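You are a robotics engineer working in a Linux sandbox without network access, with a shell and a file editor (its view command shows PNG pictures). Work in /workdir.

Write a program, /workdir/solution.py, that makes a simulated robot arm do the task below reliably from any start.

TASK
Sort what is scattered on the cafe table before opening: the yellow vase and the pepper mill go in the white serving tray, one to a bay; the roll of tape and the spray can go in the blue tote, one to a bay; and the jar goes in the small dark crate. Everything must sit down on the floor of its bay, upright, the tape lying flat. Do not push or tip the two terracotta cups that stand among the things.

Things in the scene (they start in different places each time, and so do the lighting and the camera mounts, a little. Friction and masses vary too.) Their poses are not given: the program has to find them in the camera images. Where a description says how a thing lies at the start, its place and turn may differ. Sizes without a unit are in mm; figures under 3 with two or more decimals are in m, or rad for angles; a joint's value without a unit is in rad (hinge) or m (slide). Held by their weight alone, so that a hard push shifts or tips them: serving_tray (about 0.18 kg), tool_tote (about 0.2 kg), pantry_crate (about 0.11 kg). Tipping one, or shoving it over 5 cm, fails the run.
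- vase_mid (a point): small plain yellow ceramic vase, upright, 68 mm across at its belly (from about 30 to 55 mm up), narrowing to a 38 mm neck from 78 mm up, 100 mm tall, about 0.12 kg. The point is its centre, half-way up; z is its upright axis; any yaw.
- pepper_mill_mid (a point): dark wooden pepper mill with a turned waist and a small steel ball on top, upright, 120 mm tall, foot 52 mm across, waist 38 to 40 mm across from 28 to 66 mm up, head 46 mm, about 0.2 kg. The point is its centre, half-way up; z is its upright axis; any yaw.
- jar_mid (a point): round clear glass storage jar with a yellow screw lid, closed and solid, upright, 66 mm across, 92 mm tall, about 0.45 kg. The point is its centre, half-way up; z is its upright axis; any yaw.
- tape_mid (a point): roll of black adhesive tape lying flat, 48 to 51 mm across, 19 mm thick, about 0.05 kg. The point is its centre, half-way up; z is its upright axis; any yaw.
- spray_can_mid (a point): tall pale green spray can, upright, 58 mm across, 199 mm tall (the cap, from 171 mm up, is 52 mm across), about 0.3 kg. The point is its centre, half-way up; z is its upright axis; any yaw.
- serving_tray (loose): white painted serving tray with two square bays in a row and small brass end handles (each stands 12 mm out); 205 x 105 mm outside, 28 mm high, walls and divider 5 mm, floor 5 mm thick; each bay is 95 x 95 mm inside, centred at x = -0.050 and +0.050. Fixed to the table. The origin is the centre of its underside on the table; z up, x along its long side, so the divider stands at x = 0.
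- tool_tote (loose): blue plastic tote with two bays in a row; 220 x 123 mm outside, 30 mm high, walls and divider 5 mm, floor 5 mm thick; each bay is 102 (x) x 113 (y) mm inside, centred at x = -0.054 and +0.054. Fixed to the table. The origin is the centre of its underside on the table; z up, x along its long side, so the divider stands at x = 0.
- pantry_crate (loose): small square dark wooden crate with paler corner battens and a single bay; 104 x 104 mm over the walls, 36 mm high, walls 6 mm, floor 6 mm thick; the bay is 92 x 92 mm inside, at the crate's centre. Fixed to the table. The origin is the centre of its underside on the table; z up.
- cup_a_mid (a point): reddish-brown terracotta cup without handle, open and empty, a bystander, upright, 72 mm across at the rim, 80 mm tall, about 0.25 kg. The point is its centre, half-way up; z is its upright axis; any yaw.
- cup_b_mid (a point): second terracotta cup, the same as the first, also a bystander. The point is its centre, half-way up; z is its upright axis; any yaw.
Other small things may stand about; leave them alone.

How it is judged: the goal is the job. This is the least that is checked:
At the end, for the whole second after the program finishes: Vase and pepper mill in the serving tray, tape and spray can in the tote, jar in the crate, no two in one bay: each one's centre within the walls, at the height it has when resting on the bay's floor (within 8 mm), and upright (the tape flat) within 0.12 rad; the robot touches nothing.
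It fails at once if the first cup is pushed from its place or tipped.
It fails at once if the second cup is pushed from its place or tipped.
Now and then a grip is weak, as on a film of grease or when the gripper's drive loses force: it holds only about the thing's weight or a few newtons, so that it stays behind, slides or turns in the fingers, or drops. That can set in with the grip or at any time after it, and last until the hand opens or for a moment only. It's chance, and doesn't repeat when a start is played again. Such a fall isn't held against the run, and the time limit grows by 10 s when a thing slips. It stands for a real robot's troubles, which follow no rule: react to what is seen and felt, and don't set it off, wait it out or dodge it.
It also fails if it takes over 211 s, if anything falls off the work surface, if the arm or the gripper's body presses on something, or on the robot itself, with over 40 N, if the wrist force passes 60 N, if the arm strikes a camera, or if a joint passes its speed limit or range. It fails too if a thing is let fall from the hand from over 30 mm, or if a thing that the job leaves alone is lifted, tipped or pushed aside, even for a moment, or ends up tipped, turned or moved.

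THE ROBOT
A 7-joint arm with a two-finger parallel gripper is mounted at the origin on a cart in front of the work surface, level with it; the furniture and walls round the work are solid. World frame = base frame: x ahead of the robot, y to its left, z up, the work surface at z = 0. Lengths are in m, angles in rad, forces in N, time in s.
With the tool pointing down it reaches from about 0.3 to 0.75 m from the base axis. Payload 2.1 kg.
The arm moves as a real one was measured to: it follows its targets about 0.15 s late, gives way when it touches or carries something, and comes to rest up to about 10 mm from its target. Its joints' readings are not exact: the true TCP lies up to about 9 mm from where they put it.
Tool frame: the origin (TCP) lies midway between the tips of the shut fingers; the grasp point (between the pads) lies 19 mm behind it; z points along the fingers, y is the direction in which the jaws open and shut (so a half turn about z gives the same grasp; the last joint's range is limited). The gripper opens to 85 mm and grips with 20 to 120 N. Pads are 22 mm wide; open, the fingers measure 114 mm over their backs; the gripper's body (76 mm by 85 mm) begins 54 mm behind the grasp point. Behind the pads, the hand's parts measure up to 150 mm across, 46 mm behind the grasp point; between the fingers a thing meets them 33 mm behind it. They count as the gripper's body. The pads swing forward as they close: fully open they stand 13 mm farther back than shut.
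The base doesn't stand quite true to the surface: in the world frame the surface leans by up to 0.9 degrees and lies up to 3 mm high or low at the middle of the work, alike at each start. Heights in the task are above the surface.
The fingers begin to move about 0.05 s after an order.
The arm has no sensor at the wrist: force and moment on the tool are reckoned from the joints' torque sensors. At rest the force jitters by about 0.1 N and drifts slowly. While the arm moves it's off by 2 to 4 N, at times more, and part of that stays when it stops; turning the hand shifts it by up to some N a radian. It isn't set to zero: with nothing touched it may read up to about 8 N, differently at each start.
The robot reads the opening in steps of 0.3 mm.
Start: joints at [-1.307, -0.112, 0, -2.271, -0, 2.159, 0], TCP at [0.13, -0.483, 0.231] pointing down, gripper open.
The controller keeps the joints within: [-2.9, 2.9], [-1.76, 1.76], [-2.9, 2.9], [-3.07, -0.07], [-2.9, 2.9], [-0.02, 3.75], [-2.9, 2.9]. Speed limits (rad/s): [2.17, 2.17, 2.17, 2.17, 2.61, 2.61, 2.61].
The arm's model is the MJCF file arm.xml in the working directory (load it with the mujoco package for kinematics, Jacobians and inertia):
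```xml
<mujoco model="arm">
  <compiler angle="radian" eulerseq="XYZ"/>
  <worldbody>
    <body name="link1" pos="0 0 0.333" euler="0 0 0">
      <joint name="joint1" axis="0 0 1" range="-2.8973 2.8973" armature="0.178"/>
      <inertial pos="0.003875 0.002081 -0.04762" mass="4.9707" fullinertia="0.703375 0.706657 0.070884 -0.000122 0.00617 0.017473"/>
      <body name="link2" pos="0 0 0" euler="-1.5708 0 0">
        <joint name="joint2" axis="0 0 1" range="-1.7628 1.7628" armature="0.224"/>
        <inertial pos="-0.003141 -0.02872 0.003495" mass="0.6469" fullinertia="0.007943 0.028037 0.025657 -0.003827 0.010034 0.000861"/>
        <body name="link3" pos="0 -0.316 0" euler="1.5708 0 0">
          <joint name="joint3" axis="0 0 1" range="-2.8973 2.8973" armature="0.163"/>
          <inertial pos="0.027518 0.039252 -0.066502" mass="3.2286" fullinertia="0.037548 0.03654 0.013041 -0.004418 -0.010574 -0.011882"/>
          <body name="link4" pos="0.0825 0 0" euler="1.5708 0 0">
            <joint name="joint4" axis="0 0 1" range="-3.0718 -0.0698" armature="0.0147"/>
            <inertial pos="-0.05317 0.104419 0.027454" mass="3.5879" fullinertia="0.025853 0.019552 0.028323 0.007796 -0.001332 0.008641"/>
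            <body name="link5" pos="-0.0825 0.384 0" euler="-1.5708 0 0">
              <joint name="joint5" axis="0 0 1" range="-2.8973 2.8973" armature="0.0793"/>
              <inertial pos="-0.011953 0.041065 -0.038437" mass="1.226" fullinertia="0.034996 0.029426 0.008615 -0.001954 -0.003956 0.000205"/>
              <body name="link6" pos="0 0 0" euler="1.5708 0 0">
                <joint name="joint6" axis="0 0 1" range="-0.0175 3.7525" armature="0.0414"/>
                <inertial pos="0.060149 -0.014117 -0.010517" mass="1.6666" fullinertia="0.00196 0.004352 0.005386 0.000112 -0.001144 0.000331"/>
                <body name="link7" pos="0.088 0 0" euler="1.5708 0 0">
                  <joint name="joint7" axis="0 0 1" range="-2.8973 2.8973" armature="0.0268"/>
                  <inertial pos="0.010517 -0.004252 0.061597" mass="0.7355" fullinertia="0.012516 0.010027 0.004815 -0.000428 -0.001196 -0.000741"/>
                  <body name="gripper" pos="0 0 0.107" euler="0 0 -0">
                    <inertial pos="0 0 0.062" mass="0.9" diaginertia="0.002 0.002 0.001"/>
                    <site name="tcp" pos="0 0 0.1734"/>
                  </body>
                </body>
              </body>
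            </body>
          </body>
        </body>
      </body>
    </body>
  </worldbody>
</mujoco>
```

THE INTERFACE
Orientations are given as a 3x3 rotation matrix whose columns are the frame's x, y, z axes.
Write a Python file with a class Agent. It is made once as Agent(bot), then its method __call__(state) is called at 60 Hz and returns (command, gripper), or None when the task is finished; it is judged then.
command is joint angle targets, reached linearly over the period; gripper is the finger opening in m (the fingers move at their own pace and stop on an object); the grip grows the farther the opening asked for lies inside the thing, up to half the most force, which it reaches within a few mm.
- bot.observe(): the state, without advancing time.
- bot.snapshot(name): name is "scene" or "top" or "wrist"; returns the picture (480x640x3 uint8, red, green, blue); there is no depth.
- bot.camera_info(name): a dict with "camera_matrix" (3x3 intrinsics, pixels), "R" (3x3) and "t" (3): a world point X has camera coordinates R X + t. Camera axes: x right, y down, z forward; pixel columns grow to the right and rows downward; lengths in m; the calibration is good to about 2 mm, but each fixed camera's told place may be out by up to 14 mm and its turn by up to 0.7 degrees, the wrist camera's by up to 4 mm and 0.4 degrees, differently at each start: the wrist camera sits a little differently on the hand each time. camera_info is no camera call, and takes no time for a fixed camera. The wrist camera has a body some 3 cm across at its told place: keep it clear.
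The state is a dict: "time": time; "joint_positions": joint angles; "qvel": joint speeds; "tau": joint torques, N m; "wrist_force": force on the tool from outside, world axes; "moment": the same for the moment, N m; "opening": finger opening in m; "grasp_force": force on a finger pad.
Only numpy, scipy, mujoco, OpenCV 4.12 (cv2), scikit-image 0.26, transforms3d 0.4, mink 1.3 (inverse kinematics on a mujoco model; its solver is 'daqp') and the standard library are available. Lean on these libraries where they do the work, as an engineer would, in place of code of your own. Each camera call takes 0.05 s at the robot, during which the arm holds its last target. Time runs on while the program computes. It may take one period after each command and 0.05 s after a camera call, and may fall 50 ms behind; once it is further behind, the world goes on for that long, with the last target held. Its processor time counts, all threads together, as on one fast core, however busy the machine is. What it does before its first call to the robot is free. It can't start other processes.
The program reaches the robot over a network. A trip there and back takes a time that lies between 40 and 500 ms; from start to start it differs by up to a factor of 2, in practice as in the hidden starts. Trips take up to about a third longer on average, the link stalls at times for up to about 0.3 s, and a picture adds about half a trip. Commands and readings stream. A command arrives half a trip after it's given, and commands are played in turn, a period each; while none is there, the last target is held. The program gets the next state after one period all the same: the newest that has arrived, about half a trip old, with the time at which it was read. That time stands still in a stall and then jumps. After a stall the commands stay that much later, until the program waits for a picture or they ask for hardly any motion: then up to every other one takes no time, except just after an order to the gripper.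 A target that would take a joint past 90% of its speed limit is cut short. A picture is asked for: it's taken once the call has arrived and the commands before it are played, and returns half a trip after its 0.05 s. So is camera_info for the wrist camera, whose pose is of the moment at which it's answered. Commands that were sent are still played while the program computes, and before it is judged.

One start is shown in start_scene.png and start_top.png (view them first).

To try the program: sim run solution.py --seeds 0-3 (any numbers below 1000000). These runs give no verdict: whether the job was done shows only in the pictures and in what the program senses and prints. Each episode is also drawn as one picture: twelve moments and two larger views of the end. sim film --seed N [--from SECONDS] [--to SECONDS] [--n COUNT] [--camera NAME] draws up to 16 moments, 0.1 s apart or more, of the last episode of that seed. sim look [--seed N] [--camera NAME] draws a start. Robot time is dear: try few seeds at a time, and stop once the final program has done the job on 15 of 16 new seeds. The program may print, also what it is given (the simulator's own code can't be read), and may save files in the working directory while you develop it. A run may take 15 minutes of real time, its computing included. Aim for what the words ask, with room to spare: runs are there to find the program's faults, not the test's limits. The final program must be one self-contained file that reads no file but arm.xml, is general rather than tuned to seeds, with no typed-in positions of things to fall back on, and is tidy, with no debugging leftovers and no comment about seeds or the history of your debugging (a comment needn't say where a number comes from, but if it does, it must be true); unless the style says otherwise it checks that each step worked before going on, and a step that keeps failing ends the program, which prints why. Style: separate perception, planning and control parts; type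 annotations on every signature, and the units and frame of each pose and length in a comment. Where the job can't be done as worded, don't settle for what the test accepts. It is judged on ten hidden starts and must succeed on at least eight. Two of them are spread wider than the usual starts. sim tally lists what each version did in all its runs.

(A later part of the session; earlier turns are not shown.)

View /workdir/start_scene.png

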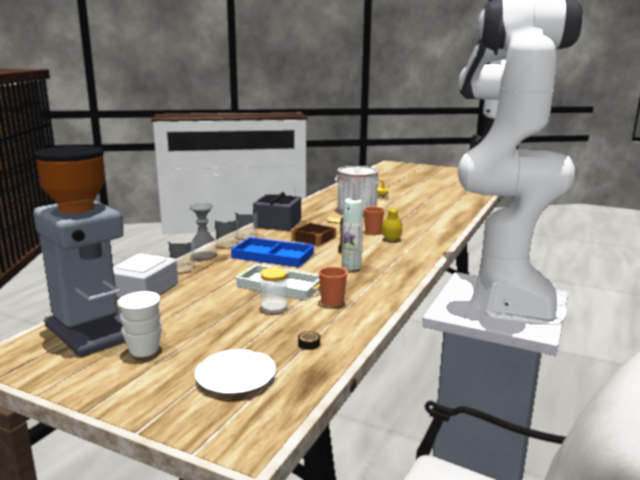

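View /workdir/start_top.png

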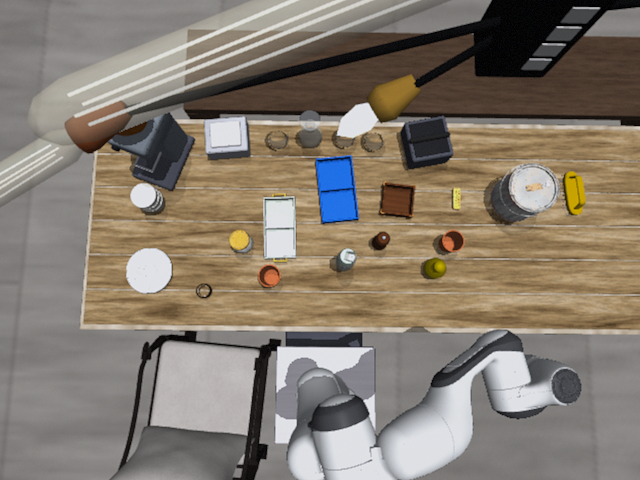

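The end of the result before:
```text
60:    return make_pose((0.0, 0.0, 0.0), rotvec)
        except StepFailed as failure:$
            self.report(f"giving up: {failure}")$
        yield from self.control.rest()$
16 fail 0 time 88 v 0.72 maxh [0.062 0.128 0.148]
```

```bash
cd /workdir; md5sum solution.py; sim run solution.py --seeds 100-103 2>&1 | tee dev/val_100.txt | cut -c1-200
```

```text
efe041c86ed10858ba60dfe68353c8e1  solution.py
seed 100: ran (112.38 s, 2.74 s of it while the program computed)
  peaks (forces smoothed over 0.04 s; joint_speed as a share of its limit): {'wrist_N': 10.85, 'joint_speed': 0.65}
  printed:
      36.0 s  the tape stands in the tote
      55.0 s  the jar stands in the crate
      66.5 s  the vase sits 10 mm and 0.01 rad off in the hand
      72.8 s  the vase stands in the tray
      88.9 s  the pepper mill stands in the tray
     104.6 s  the spray can stands in the tote
     110.3 s  done: all five things stand in their bays
seed 101: ran (115.96 s, 2.75 s of it while the program computed)
  peaks (forces smoothed over 0.04 s; joint_speed as a share of its limit): {'wrist_N': 7.91, 'joint_speed': 0.65}
  printed:
      39.4 s  the tape stands in the tote
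      57.1 s  the jar stands in the crate
      75.7 s  the vase stands in the tray
      91.8 s  the pepper mill stands in the tray
     107.7 s  the spray can stands in the tote
     113.8 s  done: all five things stand in their bays
seed 102: ran (124.64 s, 2.96 s of it while the program computed)
  peaks (forces smoothed over 0.04 s; joint_speed as a share of its limit): {'wrist_N': 9.57, 'joint_speed': 0.65}
  printed:
      40.2 s  the tape stands in the tote
      58.4 s  the jar stands in the crate
      77.8 s  the vase stands in the tray
      96.8 s  the pepper mill stands in the tray
     116.6 s  the spray can stands in the tote
     122.4 s  done: all five things stand in their bays
seed 103: ran (116.14 s, 2.95 s of it while the program computed)
  peaks (forces smoothed over 0.04 s; joint_speed as a share of its limit): {'wrist_N': 8.26, 'joint_speed': 0.65}
  printed:
      37.4 s  the tape stands in the tote
      54.5 s  the jar stands in the crate
      71.2 s  the vase stands in the tray
      90.8 s  the pepper mill stands in the tray
     108.0 s  the spray can stands in the tote
     114.0 s  done: all five things stand in their bays
seed 100 drawn, picture: /workdir/pics/film_37_100.png
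seed 101 drawn, picture: /workdir/pics/film_37_101.png
seed 102 drawn, picture: /workdir/pics/film_37_102.png
seed 103 drawn, picture: /workdir/pics/film_37_103.png
4 run
```

View /workdir/pics/film_37_100.png

View /workdir/pics/film_37_101.png

View /workdir/pics/film_37_102.png

View /workdir/pics/film_37_103.png

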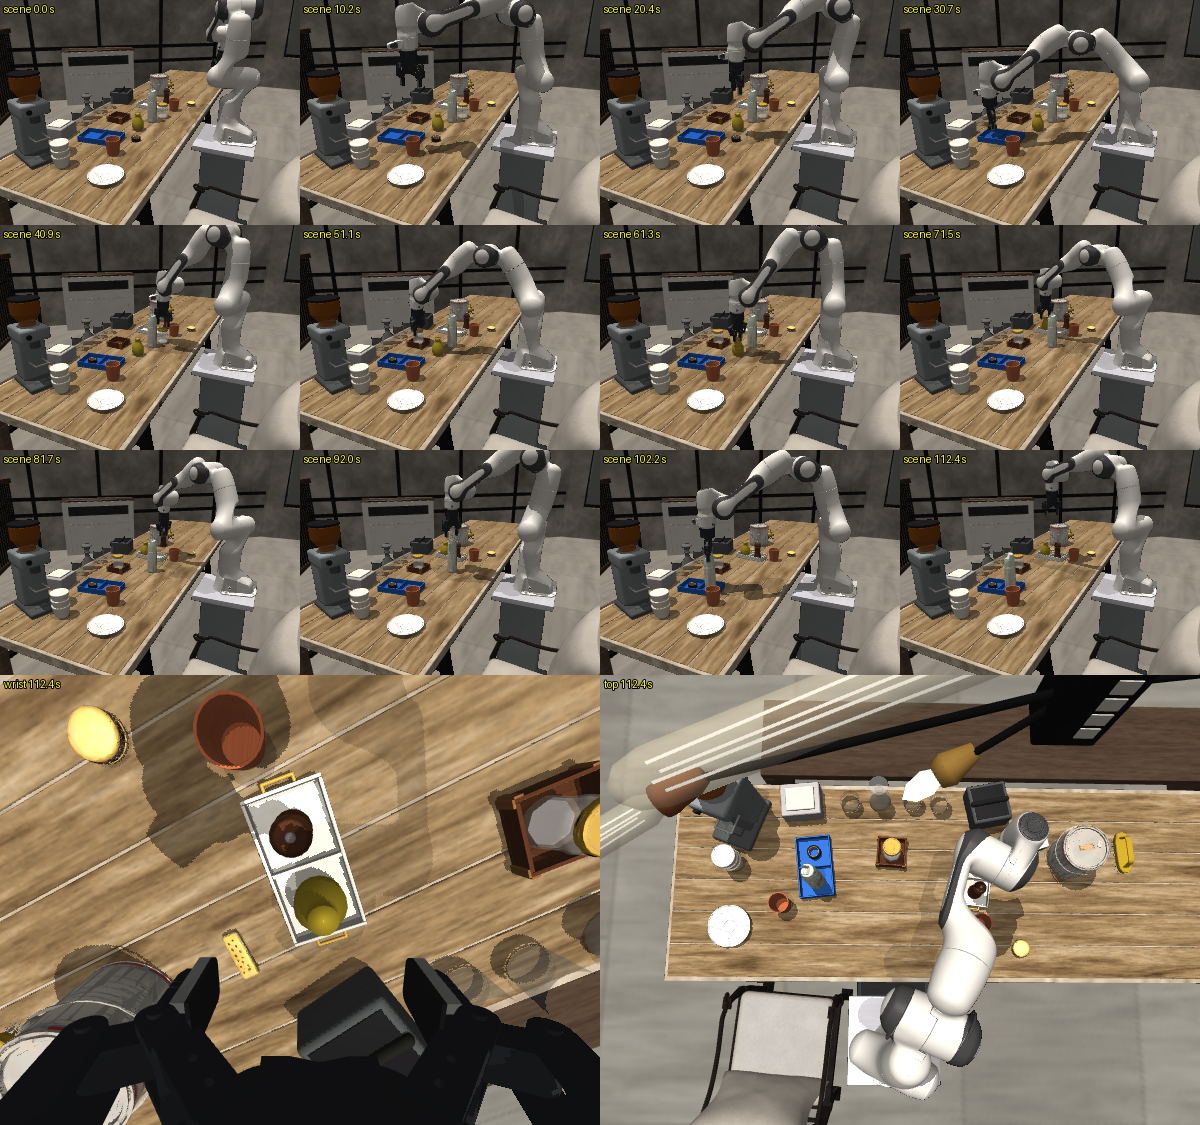

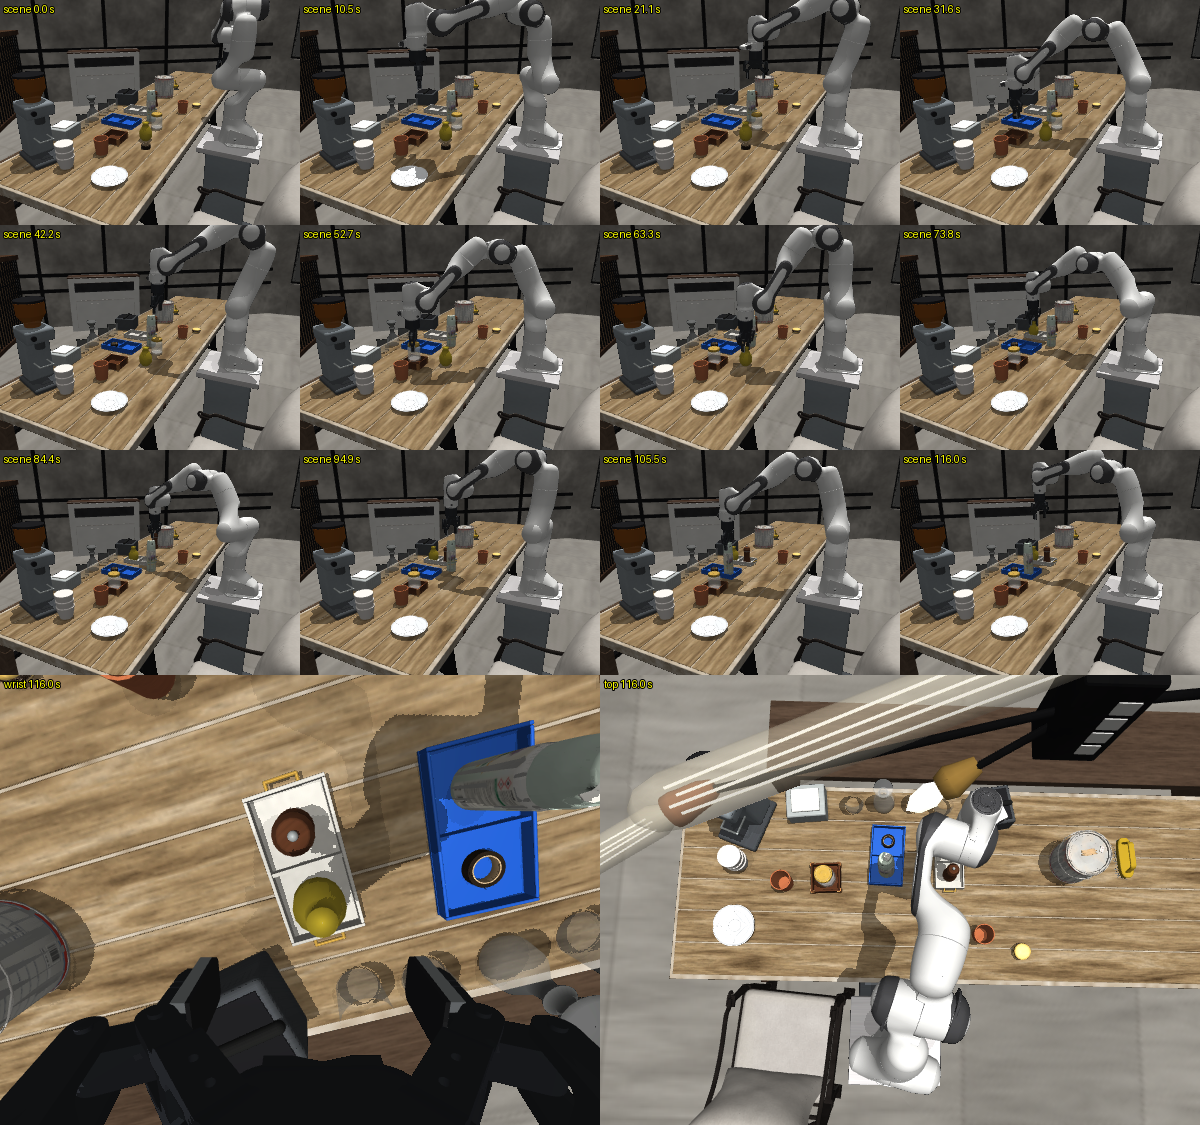

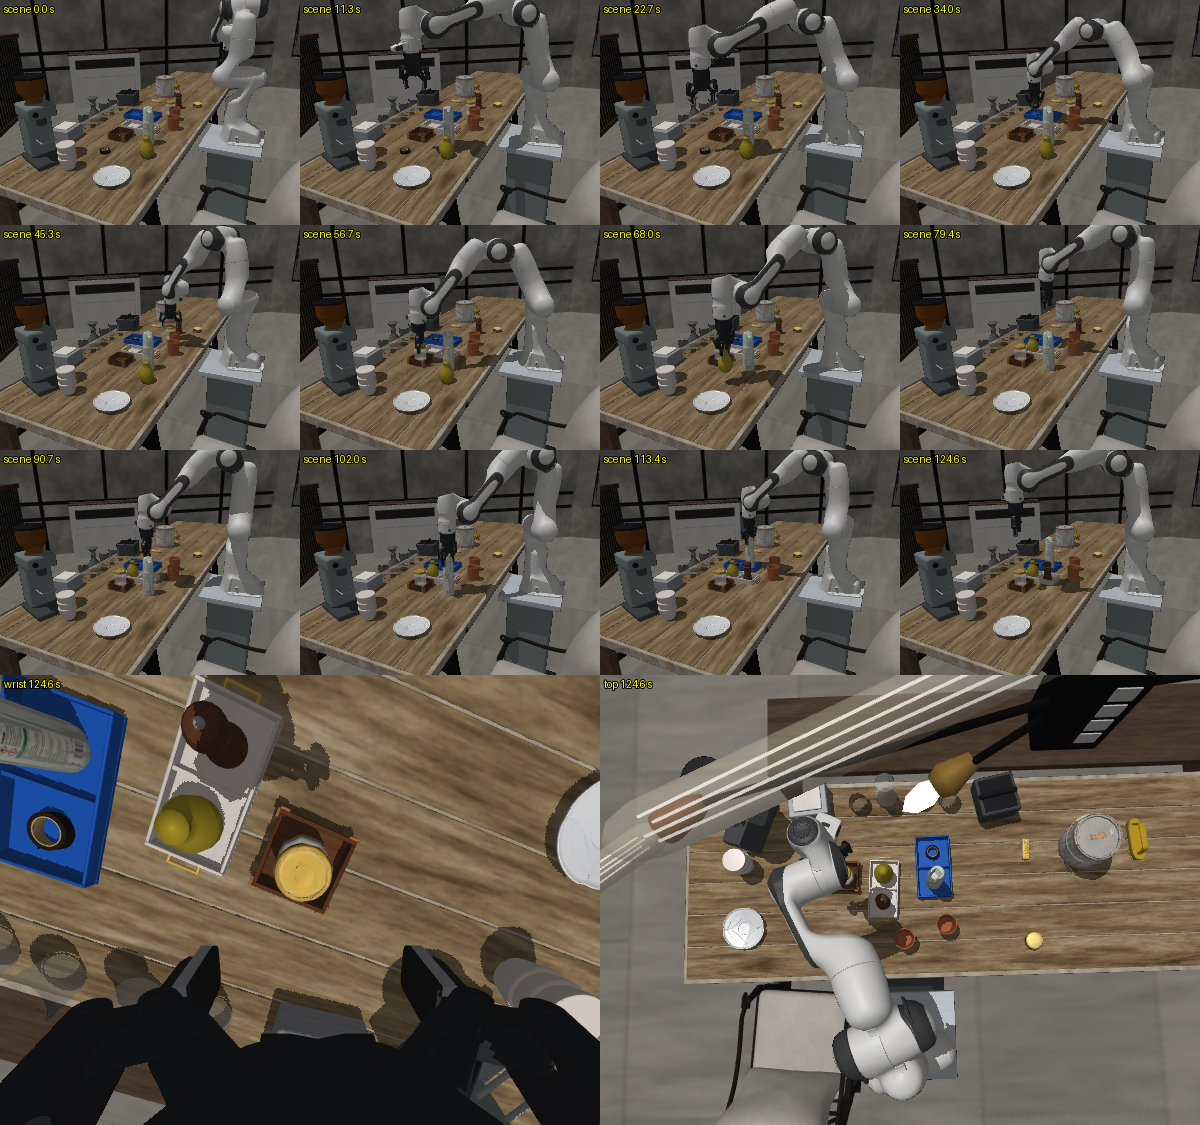

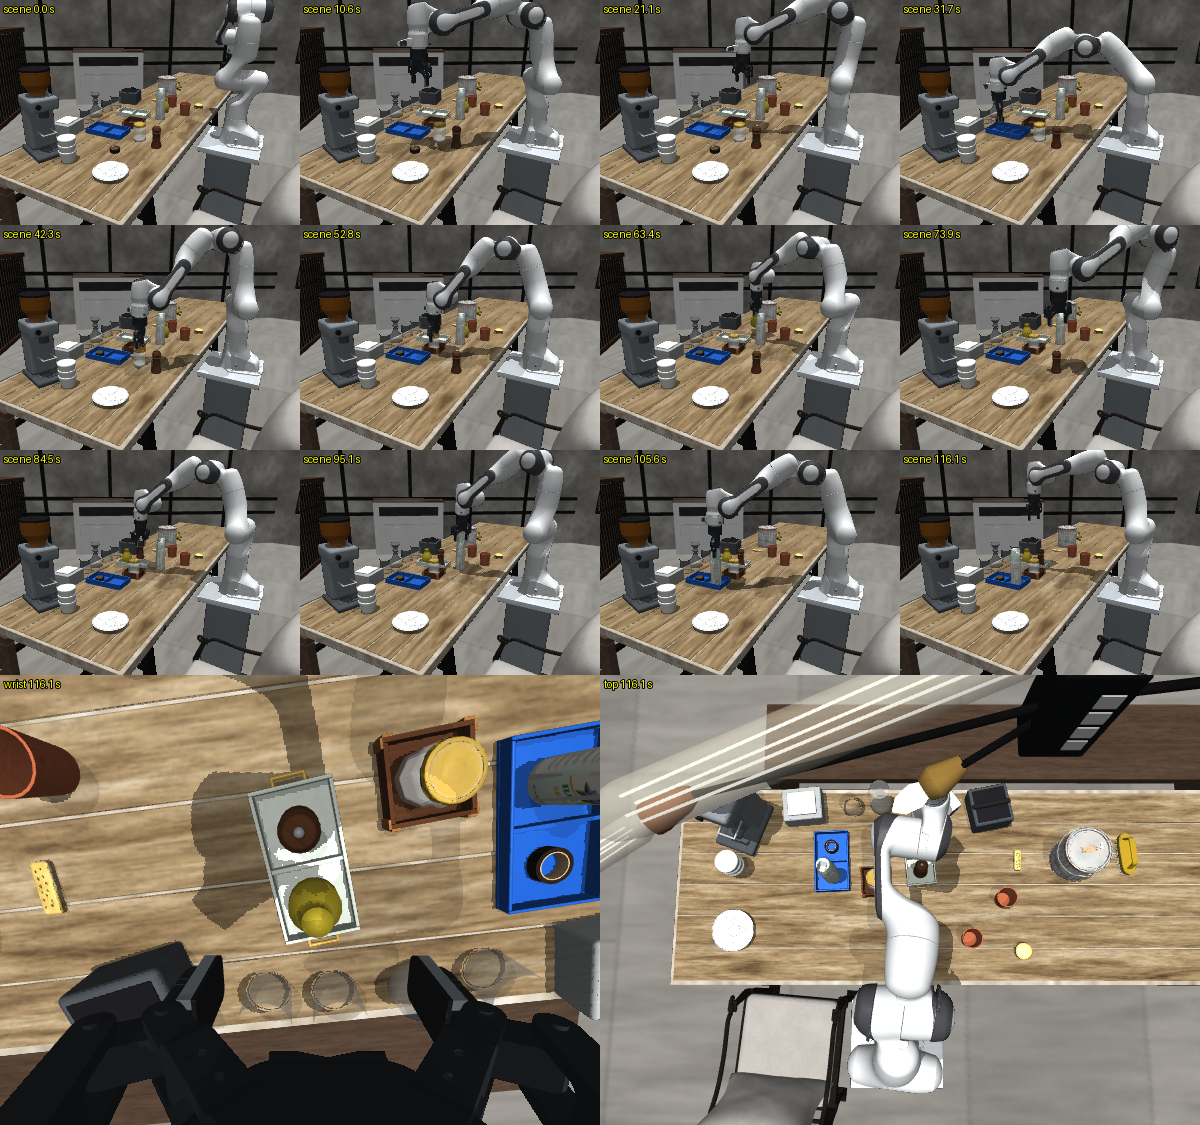

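```bash
cd /workdir; sim run solution.py --seeds 104-107 2>&1 | tee dev/val_104.txt | cut -c1-200
```

```text
seed 104: ran (116.7 s, 2.78 s of it while the program computed)
  peaks (forces smoothed over 0.04 s; joint_speed as a share of its limit): {'wrist_N': 9.42, 'joint_speed': 0.65}
  printed:
      36.5 s  the tape stands in the tote
      54.9 s  the jar stands in the crate
      72.8 s  the vase stands in the tray
      93.3 s  the pepper mill stands in the tray
     108.8 s  the spray can stands in the tote
     114.5 s  done: all five things stand in their bays
seed 105: ran (128.07 s, 3.05 s of it while the program computed)
  peaks (forces smoothed over 0.04 s; joint_speed as a share of its limit): {'wrist_N': 11.29, 'joint_speed': 0.65}
  printed:
      31.8 s  trouble with the tape: the grip weakened as it was lifted, so it was put back
      44.1 s  the tote is 4 mm from where it was last seen
      50.8 s  the tape stands in the tote
      67.7 s  the jar stands in the crate
      85.0 s  the vase stands in the tray
     104.1 s  the pepper mill stands in the tray
     113.9 s  the tote is 4 mm from where it was last seen
     120.3 s  the spray can stands in the tote
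     125.9 s  done: all five things stand in their bays
seed 106: ran (114.29 s, 2.81 s of it while the program computed)
  peaks (forces smoothed over 0.04 s; joint_speed as a share of its limit): {'wrist_N': 11.47, 'joint_speed': 0.65}
  printed:
      37.3 s  the tape stands in the tote
      56.6 s  the jar stands in the crate
      74.8 s  the vase stands in the tray
      91.5 s  the pepper mill stands in the tray
     107.1 s  the spray can stands in the tote
     112.2 s  done: all five things stand in their bays
seed 107: ran (120.16 s, 3.78 s of it while the program computed)
  peaks (forces smoothed over 0.04 s; joint_speed as a share of its limit): {'wrist_N': 9.45, 'joint_speed': 0.65}
  printed:
      37.6 s  the jar stands in the crate
      57.2 s  the vase stands in the tray
      75.1 s  the pepper mill stands in the tray
      92.0 s  the spray can stands in the tote
     112.5 s  the tape stands in the tote
     118.1 s  done: all five things stand in their bays
seed 104 drawn, picture: /workdir/pics/film_41_104.png
seed 105 drawn, picture: /workdir/pics/film_41_105.png
seed 106 drawn, picture: /workdir/pics/film_41_106.png
seed 107 drawn, picture: /workdir/pics/film_41_107.png
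4 run
```

View /workdir/pics/film_41_104.png

View /workdir/pics/film_41_105.png

View /workdir/pics/film_41_106.png

View /workdir/pics/film_41_107.png

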